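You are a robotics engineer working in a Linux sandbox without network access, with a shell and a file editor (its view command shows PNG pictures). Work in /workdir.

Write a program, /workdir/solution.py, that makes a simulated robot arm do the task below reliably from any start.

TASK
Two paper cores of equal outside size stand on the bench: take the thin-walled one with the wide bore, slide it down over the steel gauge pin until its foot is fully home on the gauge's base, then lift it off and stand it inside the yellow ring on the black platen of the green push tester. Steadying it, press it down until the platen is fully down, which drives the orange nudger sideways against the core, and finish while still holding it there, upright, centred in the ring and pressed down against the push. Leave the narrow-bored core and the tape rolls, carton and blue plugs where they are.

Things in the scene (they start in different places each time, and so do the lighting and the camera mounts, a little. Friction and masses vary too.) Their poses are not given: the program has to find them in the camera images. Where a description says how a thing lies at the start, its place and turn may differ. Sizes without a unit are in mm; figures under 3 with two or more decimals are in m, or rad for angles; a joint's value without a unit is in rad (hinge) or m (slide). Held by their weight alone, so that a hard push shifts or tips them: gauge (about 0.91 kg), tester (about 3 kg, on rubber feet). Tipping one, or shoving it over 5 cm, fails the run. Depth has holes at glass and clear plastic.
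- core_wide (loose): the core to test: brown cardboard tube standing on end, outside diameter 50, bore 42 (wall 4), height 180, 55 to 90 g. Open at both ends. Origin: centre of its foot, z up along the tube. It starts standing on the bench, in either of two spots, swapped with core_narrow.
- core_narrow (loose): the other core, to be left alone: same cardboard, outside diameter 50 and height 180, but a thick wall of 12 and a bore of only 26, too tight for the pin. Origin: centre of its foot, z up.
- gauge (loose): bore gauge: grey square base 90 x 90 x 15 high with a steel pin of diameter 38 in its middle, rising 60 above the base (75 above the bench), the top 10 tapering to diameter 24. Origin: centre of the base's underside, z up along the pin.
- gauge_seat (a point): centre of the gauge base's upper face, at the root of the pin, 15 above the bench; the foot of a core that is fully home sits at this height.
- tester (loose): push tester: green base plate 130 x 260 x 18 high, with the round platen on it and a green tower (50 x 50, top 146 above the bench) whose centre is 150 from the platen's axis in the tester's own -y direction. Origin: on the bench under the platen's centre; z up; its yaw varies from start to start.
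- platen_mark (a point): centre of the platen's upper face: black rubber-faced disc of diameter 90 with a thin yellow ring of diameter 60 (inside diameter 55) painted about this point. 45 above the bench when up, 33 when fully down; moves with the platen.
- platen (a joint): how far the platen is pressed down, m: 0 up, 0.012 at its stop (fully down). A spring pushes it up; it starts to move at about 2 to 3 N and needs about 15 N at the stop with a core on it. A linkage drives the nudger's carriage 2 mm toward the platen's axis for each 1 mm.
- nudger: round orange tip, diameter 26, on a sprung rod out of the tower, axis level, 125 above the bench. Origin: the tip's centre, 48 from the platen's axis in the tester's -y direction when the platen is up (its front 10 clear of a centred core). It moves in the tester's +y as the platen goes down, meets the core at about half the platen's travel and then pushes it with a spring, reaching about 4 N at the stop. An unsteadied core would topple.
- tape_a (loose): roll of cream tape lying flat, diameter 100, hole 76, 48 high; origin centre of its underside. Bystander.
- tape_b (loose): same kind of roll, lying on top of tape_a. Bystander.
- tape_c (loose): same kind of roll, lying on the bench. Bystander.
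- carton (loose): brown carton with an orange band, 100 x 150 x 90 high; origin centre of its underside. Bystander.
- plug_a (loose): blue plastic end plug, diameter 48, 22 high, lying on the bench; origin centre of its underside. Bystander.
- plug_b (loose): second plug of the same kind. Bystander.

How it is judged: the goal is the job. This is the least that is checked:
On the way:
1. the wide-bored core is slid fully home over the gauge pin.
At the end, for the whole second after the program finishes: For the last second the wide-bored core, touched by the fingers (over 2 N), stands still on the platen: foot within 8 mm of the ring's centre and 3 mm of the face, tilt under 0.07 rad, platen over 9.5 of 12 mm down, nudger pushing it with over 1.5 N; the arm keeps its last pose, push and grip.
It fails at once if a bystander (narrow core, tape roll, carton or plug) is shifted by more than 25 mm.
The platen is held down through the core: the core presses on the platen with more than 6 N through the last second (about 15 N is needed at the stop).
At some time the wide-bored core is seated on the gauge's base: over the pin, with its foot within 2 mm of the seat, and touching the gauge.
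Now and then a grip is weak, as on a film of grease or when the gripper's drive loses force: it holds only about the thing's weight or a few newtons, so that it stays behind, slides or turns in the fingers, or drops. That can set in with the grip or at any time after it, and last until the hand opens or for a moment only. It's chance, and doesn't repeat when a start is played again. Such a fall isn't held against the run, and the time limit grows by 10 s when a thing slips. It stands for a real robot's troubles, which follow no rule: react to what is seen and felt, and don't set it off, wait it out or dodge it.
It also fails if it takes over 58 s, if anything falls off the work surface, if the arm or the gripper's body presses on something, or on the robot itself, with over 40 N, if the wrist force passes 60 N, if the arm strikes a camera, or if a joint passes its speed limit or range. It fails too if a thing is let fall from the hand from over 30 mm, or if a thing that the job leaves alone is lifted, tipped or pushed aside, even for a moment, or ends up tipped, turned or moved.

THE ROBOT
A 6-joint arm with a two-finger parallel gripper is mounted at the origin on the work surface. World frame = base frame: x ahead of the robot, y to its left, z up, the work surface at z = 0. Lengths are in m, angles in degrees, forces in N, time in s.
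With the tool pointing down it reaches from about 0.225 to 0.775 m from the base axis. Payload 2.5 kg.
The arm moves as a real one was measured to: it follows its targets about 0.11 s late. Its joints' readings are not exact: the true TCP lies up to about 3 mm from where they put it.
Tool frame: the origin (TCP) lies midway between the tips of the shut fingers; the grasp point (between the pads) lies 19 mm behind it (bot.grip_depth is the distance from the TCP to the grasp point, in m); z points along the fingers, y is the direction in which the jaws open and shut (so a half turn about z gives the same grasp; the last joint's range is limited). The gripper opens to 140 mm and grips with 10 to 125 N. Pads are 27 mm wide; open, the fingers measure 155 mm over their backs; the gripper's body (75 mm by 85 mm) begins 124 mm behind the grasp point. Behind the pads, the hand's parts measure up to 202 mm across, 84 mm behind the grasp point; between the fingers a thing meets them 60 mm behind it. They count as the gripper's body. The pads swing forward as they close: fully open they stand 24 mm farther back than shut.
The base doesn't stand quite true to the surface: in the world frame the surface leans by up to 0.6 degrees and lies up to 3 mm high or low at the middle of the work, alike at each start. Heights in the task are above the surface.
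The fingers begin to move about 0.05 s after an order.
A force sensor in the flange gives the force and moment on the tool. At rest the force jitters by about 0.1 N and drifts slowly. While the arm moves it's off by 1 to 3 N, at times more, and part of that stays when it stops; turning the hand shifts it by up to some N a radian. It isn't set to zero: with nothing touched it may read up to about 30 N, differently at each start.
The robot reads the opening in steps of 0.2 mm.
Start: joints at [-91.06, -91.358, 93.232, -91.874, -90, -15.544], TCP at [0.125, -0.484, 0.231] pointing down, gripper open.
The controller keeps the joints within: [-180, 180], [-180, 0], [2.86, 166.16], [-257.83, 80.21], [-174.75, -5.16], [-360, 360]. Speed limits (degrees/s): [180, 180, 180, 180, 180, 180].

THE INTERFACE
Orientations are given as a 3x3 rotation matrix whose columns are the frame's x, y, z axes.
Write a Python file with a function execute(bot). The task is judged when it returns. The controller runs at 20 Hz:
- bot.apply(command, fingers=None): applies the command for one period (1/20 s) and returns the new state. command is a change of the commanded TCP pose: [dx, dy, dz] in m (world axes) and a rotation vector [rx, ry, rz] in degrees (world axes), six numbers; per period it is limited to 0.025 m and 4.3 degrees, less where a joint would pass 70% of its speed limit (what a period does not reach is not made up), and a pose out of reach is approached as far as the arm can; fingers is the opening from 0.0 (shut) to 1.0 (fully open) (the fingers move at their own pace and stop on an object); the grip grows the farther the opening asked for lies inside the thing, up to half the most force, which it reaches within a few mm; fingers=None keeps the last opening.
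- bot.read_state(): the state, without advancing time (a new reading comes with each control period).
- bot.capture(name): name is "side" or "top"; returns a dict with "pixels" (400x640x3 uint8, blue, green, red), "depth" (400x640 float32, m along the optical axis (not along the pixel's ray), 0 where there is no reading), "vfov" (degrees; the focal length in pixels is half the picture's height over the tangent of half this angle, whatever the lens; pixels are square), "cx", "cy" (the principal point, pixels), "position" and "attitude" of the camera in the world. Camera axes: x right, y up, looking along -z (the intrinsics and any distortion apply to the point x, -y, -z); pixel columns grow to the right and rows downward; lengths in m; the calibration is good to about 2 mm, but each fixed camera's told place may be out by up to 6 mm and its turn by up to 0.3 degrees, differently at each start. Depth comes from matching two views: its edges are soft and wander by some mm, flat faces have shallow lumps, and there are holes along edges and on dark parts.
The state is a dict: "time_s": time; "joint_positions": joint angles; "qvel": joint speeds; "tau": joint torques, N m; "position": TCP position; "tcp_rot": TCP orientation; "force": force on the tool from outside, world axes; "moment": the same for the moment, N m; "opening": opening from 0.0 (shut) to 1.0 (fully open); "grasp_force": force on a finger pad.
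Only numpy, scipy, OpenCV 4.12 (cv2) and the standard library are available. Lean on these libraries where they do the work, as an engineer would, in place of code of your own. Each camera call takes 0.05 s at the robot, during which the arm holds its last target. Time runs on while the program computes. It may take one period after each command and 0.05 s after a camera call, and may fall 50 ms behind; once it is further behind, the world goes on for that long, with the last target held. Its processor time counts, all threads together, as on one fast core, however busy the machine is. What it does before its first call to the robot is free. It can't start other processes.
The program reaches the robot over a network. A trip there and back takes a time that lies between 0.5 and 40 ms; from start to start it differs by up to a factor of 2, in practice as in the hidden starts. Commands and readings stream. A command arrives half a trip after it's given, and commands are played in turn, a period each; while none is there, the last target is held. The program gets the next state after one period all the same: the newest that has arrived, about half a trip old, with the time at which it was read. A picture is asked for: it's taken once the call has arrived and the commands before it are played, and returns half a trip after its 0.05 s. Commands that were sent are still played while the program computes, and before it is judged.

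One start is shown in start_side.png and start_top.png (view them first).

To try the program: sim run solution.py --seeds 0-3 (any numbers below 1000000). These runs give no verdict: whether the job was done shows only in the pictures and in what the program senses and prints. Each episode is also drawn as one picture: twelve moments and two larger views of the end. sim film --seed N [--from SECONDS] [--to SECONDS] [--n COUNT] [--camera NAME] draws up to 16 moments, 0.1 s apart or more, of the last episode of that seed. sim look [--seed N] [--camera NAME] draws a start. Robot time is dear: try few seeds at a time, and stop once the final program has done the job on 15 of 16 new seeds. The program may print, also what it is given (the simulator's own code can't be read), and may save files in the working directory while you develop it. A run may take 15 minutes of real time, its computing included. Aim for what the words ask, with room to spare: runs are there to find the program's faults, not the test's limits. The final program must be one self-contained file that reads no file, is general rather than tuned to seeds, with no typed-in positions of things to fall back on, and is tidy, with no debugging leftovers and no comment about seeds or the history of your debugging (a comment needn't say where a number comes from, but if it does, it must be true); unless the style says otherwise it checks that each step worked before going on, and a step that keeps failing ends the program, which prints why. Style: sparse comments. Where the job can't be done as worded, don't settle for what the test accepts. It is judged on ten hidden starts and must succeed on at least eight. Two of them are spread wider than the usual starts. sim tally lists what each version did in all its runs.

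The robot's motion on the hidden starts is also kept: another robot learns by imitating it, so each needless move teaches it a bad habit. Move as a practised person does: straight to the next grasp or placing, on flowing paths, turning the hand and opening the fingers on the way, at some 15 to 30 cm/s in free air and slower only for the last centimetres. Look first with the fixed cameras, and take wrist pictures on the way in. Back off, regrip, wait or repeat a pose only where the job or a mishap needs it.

View /workdir/start_side.png

View /workdir/start_top.png

```bash
cd /workdir; ls -la; sim --help; sim run --help; nproc; python3 -c "import matplotlib; print(matplotlib.__version__)"
```

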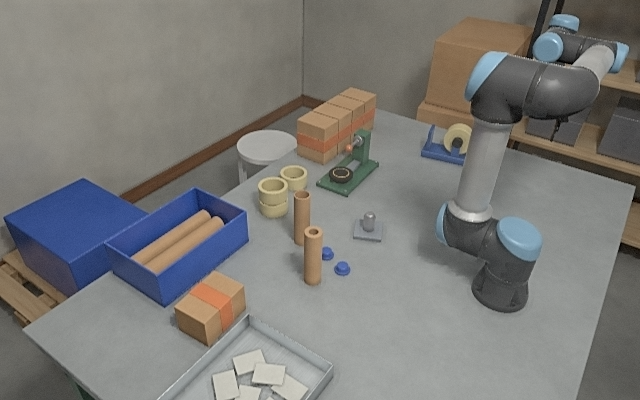

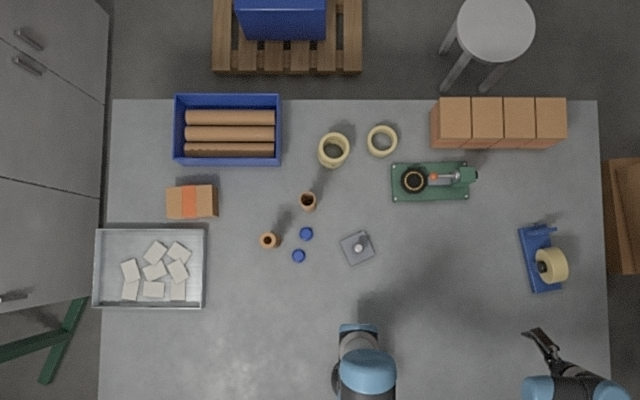

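```text
total 692
drwxr-xr-x  3 agent agent   4096 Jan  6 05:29 .
drwxr-xr-x 23 root  root    4096 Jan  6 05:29 ..
drwxr-xr-x  2 agent agent   4096 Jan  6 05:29 pics
-rw-r--r--  1 agent agent 346347 Jan  1  1970 start_side.png
-rw-r--r--  1 agent agent 344452 Jan  1  1970 start_top.png
usage: sim [-h] {run,look,film,tally} ...

positional arguments:
  {run,look,film,tally}

options:
  -h, --help            show this help message and exit
usage: sim run [-h] [--seeds SEEDS] [--film] program

positional arguments:
  program

options:
  -h, --help     show this help message and exit
  --seeds SEEDS
  --film
4
Traceback (most recent call last):
  File "<string>", line 1, in <module>
    import matplotlib; print(matplotlib.__version__)
    ^^^^^^^^^^^^^^^^^
ModuleNotFoundError: No module named 'matplotlib'
```

```bash
cd /workdir; mkdir -p dev; cat > dev/cap.py <<'E'
import pickle, time, numpy as np, glob
def execute(bot):
    s=bot.read_state(); print(s, bot.grip_depth, [a for a in dir(bot) if a[0]!='_'])
    d={'state':s,'top':[bot.capture('top') for _ in range(4)],'side':[bot.capture('side') for _ in range(4)]}
    print(bot.read_state()['time_s'])
    for n in('top','side'): print({k:v for k,v in d[n][0].items() if k not in('pixels','depth')})
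    n=len(glob.glob('/workdir/dev/cap_*.pkl'))
    pickle.dump(d,open('/workdir/dev/cap_%d.pkl'%n,'wb'))
E
time sim run dev/cap.py --seeds 0-1; ls dev pics; sim look --help
```

```text
seed 0: ran (1.85 s)
  peaks (forces smoothed over 0.04 s; joint_speed as a share of its limit): {'wrist_N': 0.03, 'joint_speed': 0.0}
  printed:
    {'time_s': 0.0, 'joint_positions': array([-91.06041156, -91.35812043,  93.23237997, -91.87378245,
           -90.00021046, -15.5454909 ]), 'qvel': array([ 0.01553286,  0.00166213, -0.08976291,  0.00850454, -0.05809409,
           -0.01421847]), 'tau': array([ 1.89157373e-01, -2.26009571e+01, -2.36890145e+01, -2.67236485e+00,
            5.67435798e-03,  1.59269446e-02]), 'position': array([ 0.12506089, -0.48411167,  0.23119296]), 'tcp_rot': array([[ 2.50127876e-01, -9.68212810e-01, -3.51847522e-06],
           [-9.68212810e-01, -2.50127876e-01,  8.39334743e-06],
           [-9.00661524e-06,  1.30722262e-06, -1.00000000e+00]]), 'force': array([  5.10052412,   9.27740401, -15.50610979]), 'moment': array([ 0.32079476, -0.02384786,  0.09190285]), 'grasp_force': 0.0, 'opening': 0.9995571428571428} 0.0188 ['PlanningError', 'apply', 'capture', 'grip_depth', 'read_state']
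    0.5417
    {'vfov': 46.734848625640595, 'cx': 323.42830921431283, 'cy': 205.6122002156871, 'position': array([0.41712507, 0.09770823, 1.55398886]), 'attitude': array([[-0.00732451,  0.99368216, -0.11199157],
           [-0.99996649, -0.00686888,  0.00445377],
           [ 0.00365638,  0.11202044,  0.99369918]])}
    {'vfov': 45.63555849508765, 'cx': 313.44112318494075, 'cy': 207.94578792575894, 'position': array([-0.0699751 ,  1.08404786,  0.96038056]), 'attitude': array([[-0.82765245,  0.3441678 , -0.44332827],
           [-0.56087439, -0.47866213,  0.67550165],
           [ 0.02028147,  0.80773207,  0.58920078]])}
seed 1: ran (1.95 s)
  peaks (forces smoothed over 0.04 s; joint_speed as a share of its limit): {'wrist_N': 0.03, 'joint_speed': 0.0}
  printed:
    {'time_s': 0.0, 'joint_positions': array([-91.06041156, -91.35812043,  93.23169242, -91.87378245,
           -90.00021046, -15.5441158 ]), 'qvel': array([-0.01797918,  0.02528578, -0.08261537,  0.02665673,  0.03515946,
            0.02806603]), 'tau': array([  0.19776371, -22.65299957, -23.66937187,  -2.66647098,
             0.04953035,   0.03701012]), 'position': array([ 0.12506081, -0.48411595,  0.23119886]), 'tcp_rot': array([[ 2.50104638e-01, -9.68218813e-01, -3.74055462e-06],
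           [-9.68218813e-01, -2.50104638e-01, -3.60459742e-06],
           [ 2.55450898e-06,  4.52320189e-06, -1.00000000e+00]]), 'force': array([ 1.23629277, -9.21931057, -4.00857503]), 'moment': array([ 0.02544874, -0.00529916,  0.0298747 ]), 'grasp_force': 0.0, 'opening': 0.9995571428571428} 0.0188 ['PlanningError', 'apply', 'capture', 'grip_depth', 'read_state']
    0.6333
    {'vfov': 46.734848625640595, 'cx': 323.42830921431283, 'cy': 205.6122002156871, 'position': array([0.39972616, 0.1083337 , 1.57511029]), 'attitude': array([[-2.00622023e-02,  9.92691980e-01, -1.18996387e-01],
           [-9.99797443e-01, -2.01108059e-02,  7.92484216e-04],
           [-1.60642051e-03,  1.18988182e-01,  9.92894371e-01]])}
    {'vfov': 45.63555849508765, 'cx': 313.44112318494075, 'cy': 207.94578792575894, 'position': array([-0.07033527,  1.09841291,  0.97476492]), 'attitude': array([[-0.84281403,  0.31119586, -0.43911462],
           [-0.53806657, -0.50569602,  0.67435592],
           [-0.01220175,  0.80462952,  0.59365179]])}
2 run
dev:
cap.py
cap_0.pkl
cap_1.pkl

pics:
usage: sim look [-h] [--seed SEED] [--camera CAMERA]

options:
  -h, --help       show this help message and exit
  --seed SEED
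  --camera CAMERA

real	0m5.805s
user	0m0.021s
sys	0m0.008s
```

```bash
cd /workdir; sim run dev/cap.py --seeds 2-7 | grep seed; ls . pics; cat > dev/v.py <<'E'
import pickle,numpy as np,cv2,sys
def cloud(c):
    h,w=c['depth'].shape; f=h/2/np.tan(np.radians(c['vfov'])/2)
    u,v=np.meshgrid(np.arange(w),np.arange(h)); d=c['depth']
    P=np.stack([(u-c['cx'])/f*d,-(v-c['cy'])/f*d,-d],-1)
    return P@c['attitude'].T+c['position']
if __name__=='__main__':
  d=pickle.load(open('dev/cap_%s.pkl'%sys.argv[1],'rb'))
  for n,(x0,y0,x1,y1) in(('top',(230,110,510,290)),('side',(200,110,440,310))):
    c=d[n][0]; P=cloud(c)
    z=cv2.applyColorMap(np.clip((P[...,2]+.02)/.22*255,0,255).astype('u1'),cv2.COLORMAP_TURBO); z[c['depth']==0]=0
    im=np.vstack([c['pixels'][y0:y1,x0:x1],z[y0:y1,x0:x1]])
    cv2.imwrite('dev/%s.png'%n,cv2.resize(im,None,fx=4,fy=4,interpolation=cv2.INTER_NEAREST))
E
python3 dev/v.py 0
```

View /workdir/dev/top.png

View /workdir/dev/side.png

```text
seed 2: ran (1.85 s)
seed 3: ran (1.92 s)
seed 4: ran (1.95 s)
seed 5: ran (1.87 s)
seed 6: ran (1.84 s)
seed 7: ran (1.85 s)
.:
dev
pics
start_side.png
start_top.png

pics:
```

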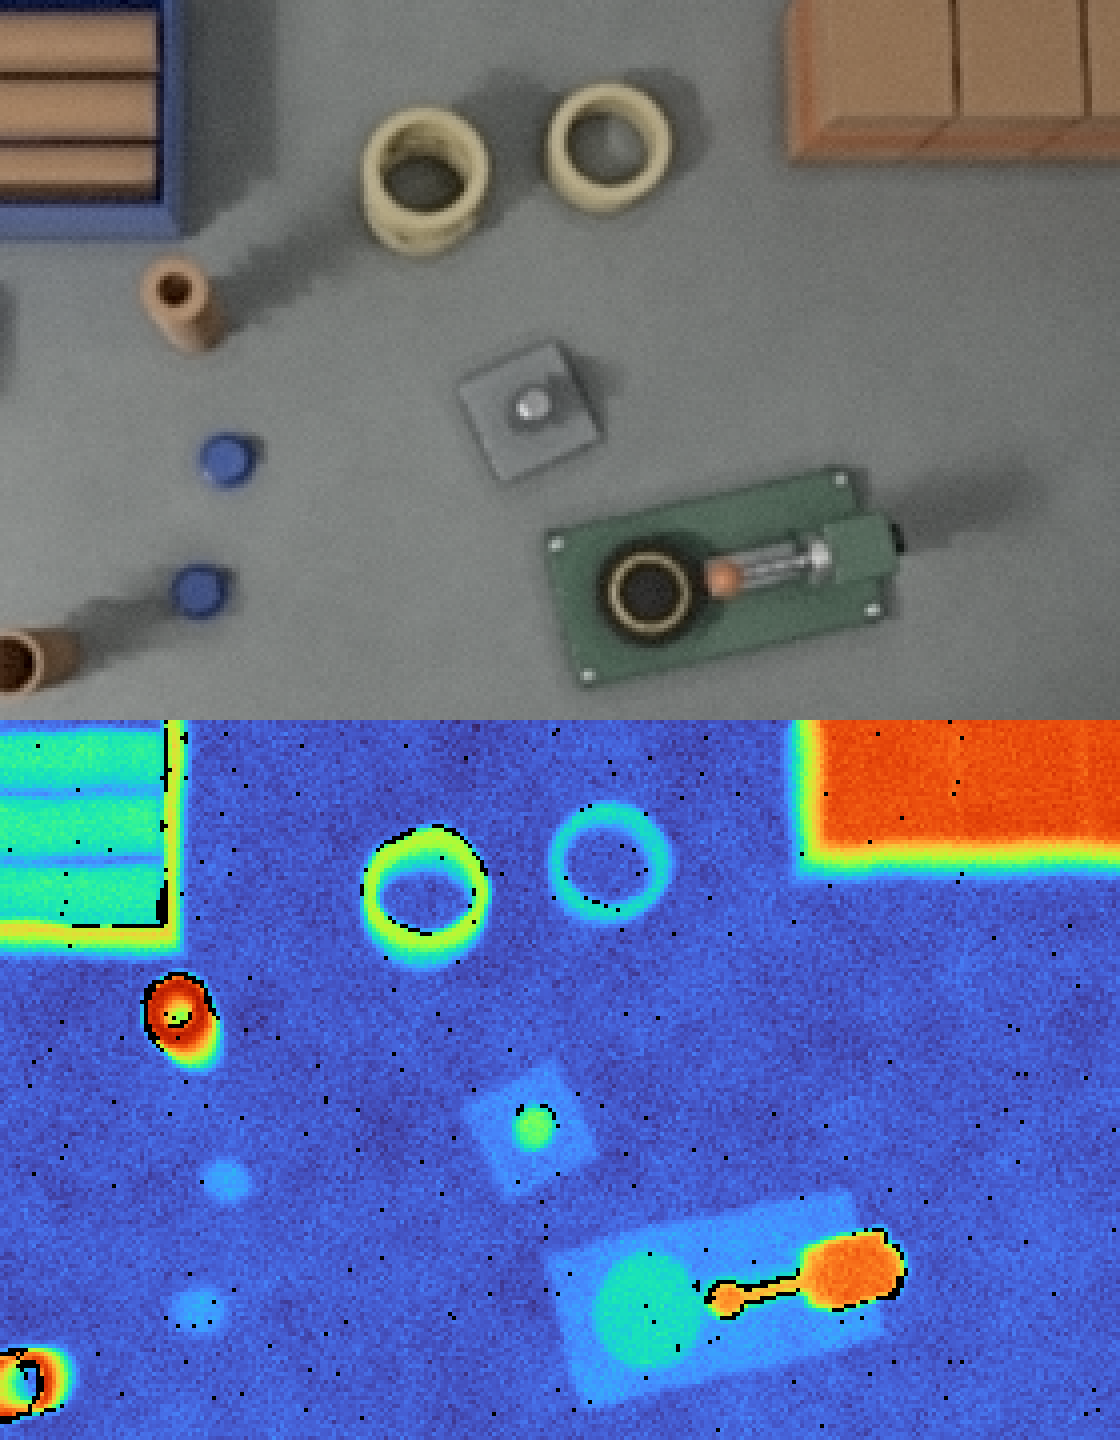

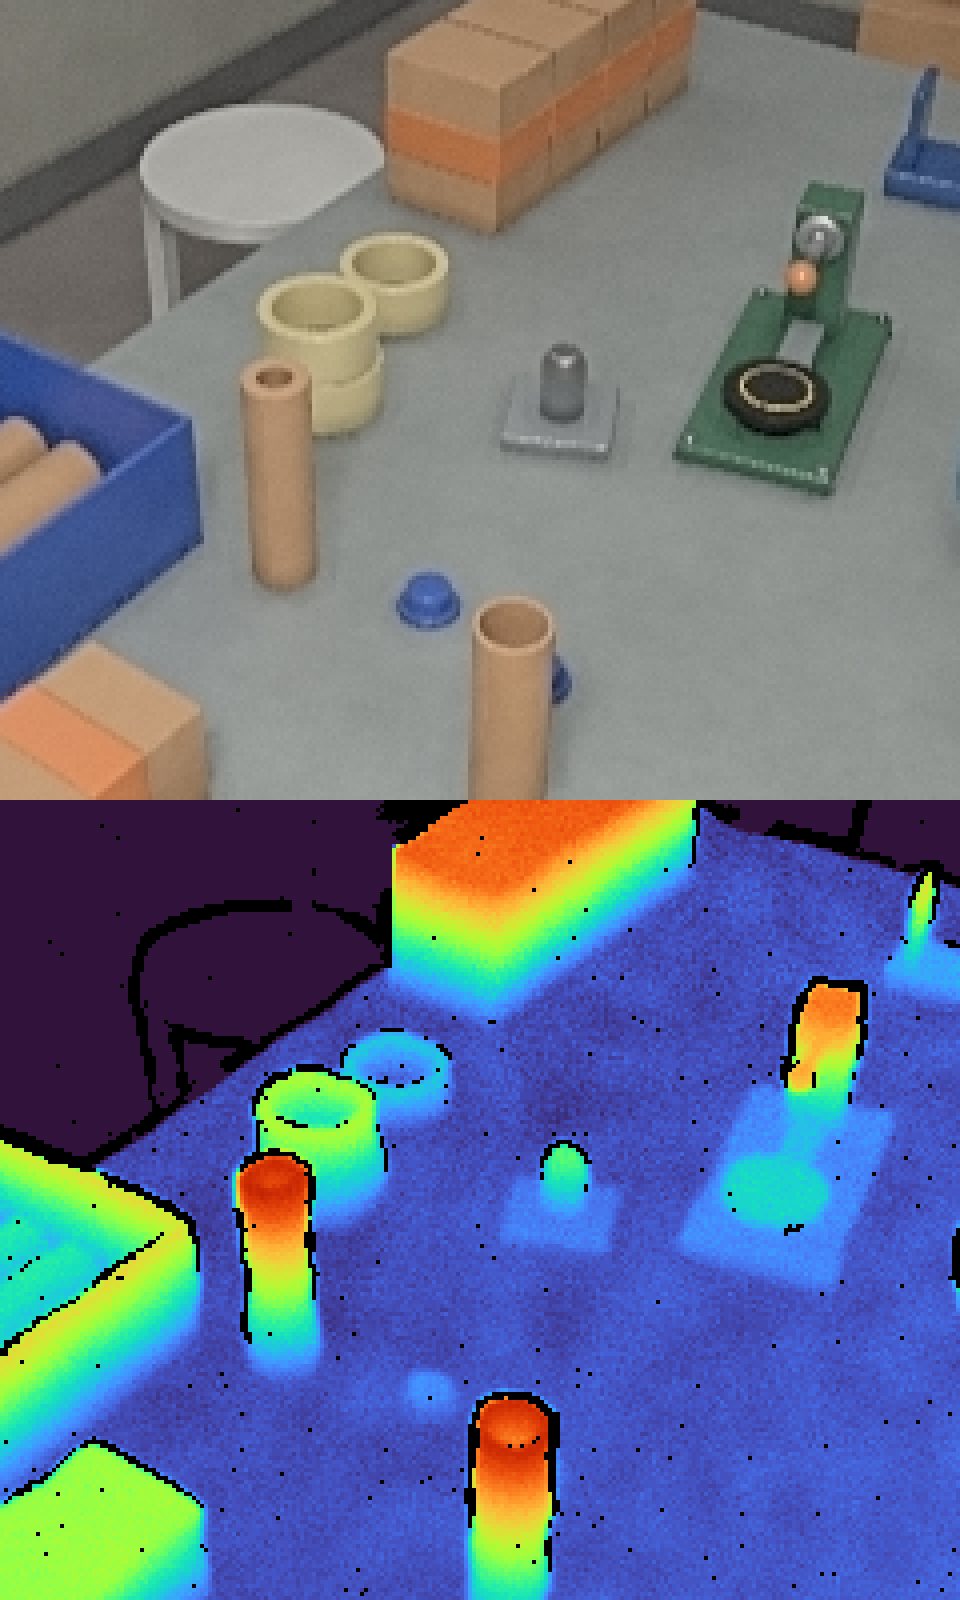

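```bash
cd /workdir; cat > dev/m.py <<'E'
import pickle,numpy as np,cv2,sys
for n,(x0,y0,x1,y1) in(('top',(150,80,550,340)),('side',(130,80,530,340))):
    ims=[pickle.load(open('dev/cap_%d.pkl'%i,'rb'))[n][0]['pixels'][y0:y1,x0:x1] for i in range(8)]
    ims.append(ims[0]*0)
    cv2.imwrite('dev/%s.png'%n,cv2.resize(np.vstack([np.hstack(ims[i:i+3]) for i in (0,3,6)]),None,fx=1.5,fy=1.5))
E
python3 dev/m.py
```

View /workdir/dev/top.png

View /workdir/dev/side.png

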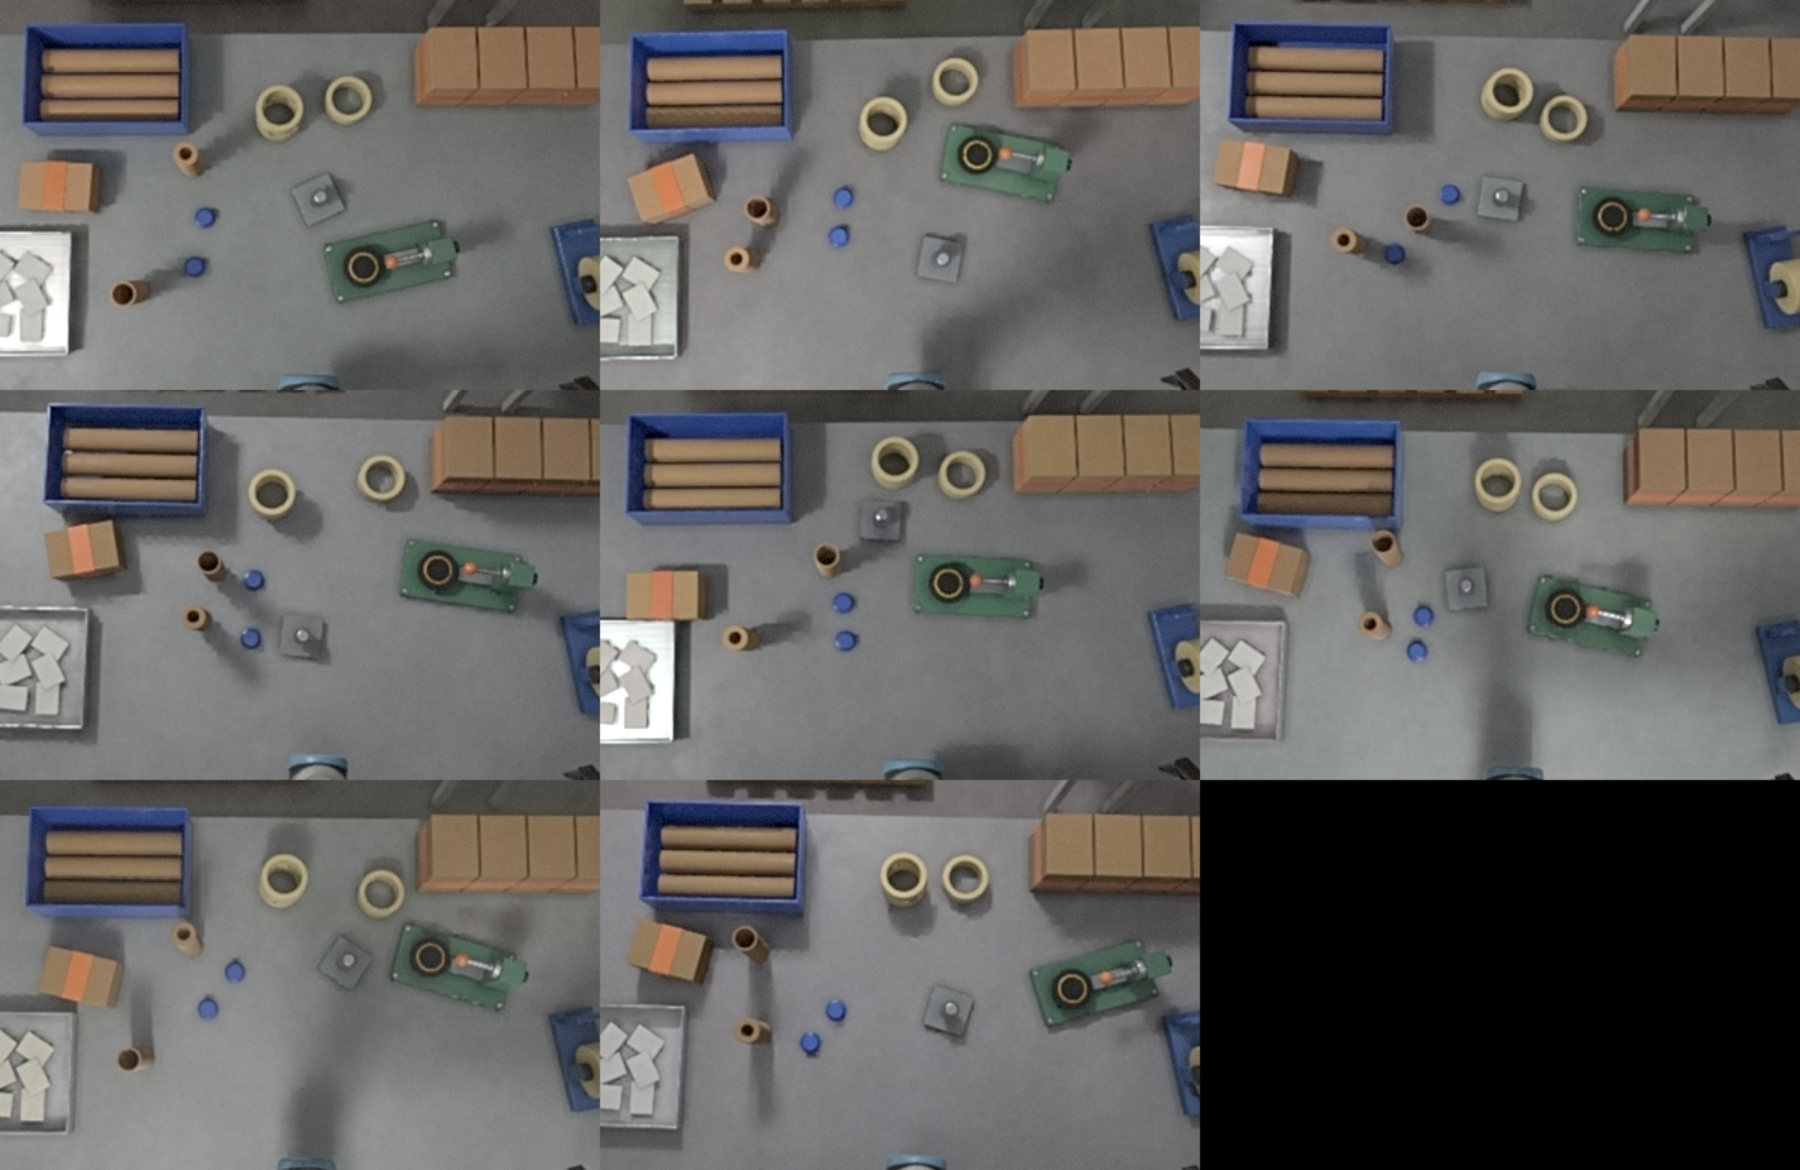

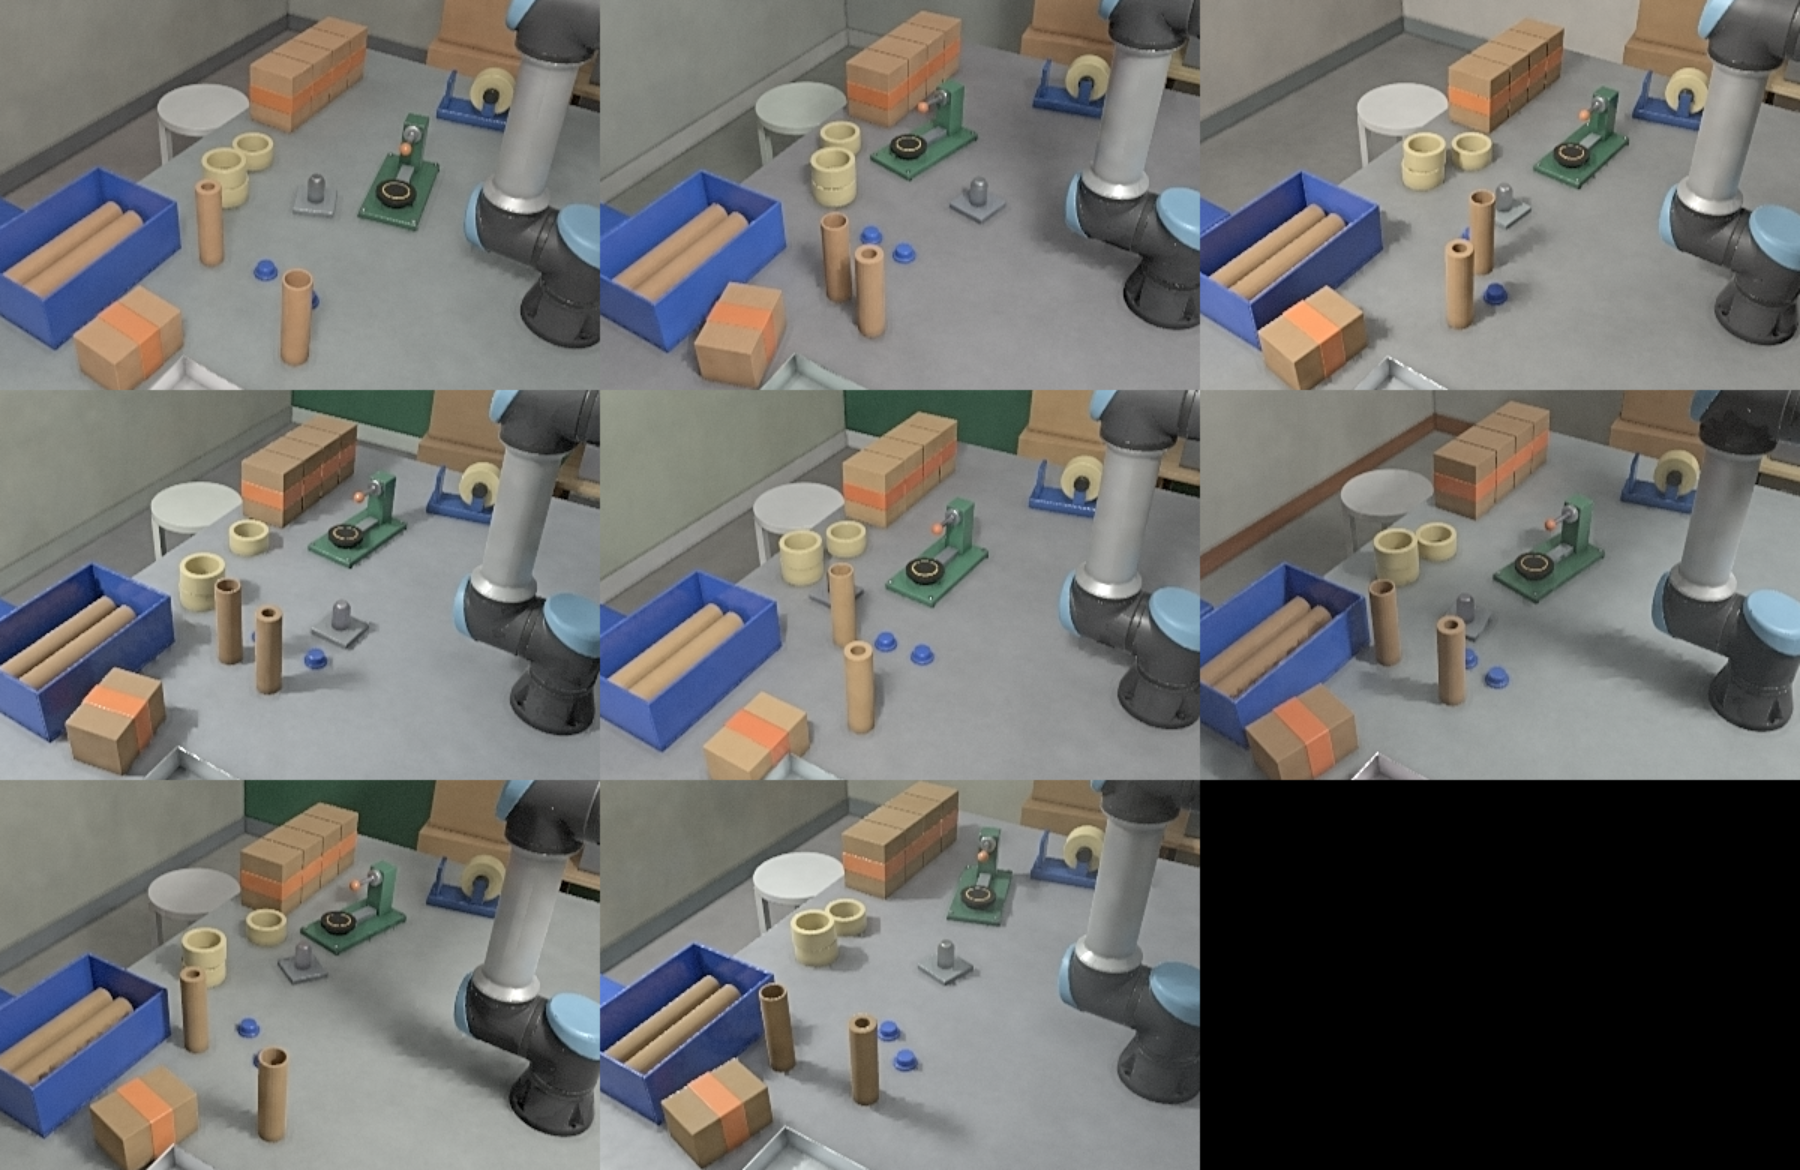

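```bash
cd /workdir; cat > dev/p.py <<'E'
import pickle,numpy as np,cv2,sys
from v import cloud
np.set_printoptions(precision=2,suppress=True)
res={}
for n in('top','side'):
  out=[]
  for i in range(8):
    d=pickle.load(open('dev/cap_%d.pkl'%i,'rb'))
    Ps=np.array([cloud(c) for c in d[n]]); ok=np.all([c['depth']>0 for c in d[n]],0); P=Ps.mean(0)
    m=ok&(abs(P[...,2])<.025)&(P[...,0]>.15)&(P[...,0]<.8)&(abs(P[...,1])<.5)
    A=np.dstack([P[...,0]-.5,P[...,1],np.ones(ok.shape)])
    mm=m
    for t in(.012,.008,.006,.006):
        k=np.linalg.lstsq(A[mm],P[mm][:,2],rcond=None)[0]; r=P[...,2]-A@k; mm=m&(abs(r)<t)
    print(n,i,np.degrees(k[:2]),round(k[2]*1e3,1),'rms',round(r[mm].std()*1e3,2),'temporal',round(Ps[:,mm,2].std(0,ddof=1).mean()*1e3,2))
    z=cv2.applyColorMap(np.clip(r/.008*128+128,0,255).astype('u1'),cv2.COLORMAP_TURBO); out.append(z)
  res[n]=np.vstack(out[:3])
cv2.imwrite('dev/top.png',np.hstack([res['top'],res['side']]))
E
python3 dev/p.py
```

View /workdir/dev/top.png

```text
top 0 [-0.32 -0.07] 2.9 rms 2.16 temporal 3.31
top 1 [-0.4   0.14] -3.2 rms 2.19 temporal 3.4
top 2 [-0.16 -0.11] 8.7 rms 2.19 temporal 3.41
top 3 [-0.27 -0.33] 8.7 rms 2.16 temporal 3.39
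top 4 [-0.27 -0.1 ] -1.0 rms 2.17 temporal 3.38
top 5 [-0.38 -0.14] 2.3 rms 2.19 temporal 3.4
top 6 [-0.2 -0.4] 6.9 rms 2.16 temporal 3.36
top 7 [-0.05 -0.19] 1.1 rms 2.17 temporal 3.34
side 0 [-0.55  0.01] -0.8 rms 1.76 temporal 2.07
side 1 [-0.3  -0.16] 2.4 rms 1.71 temporal 2.11
side 2 [ 0.05 -0.03] 0.8 rms 1.81 temporal 2.17
side 3 [-0.18 -0.42] 11.0 rms 1.74 temporal 2.08
side 4 [-0.12 -0.05] 4.0 rms 1.76 temporal 2.14
side 5 [-0.36  0.03] -1.1 rms 1.69 temporal 2.15
side 6 [-0.02 -0.27] 8.7 rms 1.78 temporal 2.09
side 7 [-0.23 -0.17] 4.1 rms 1.78 temporal 2.13
```

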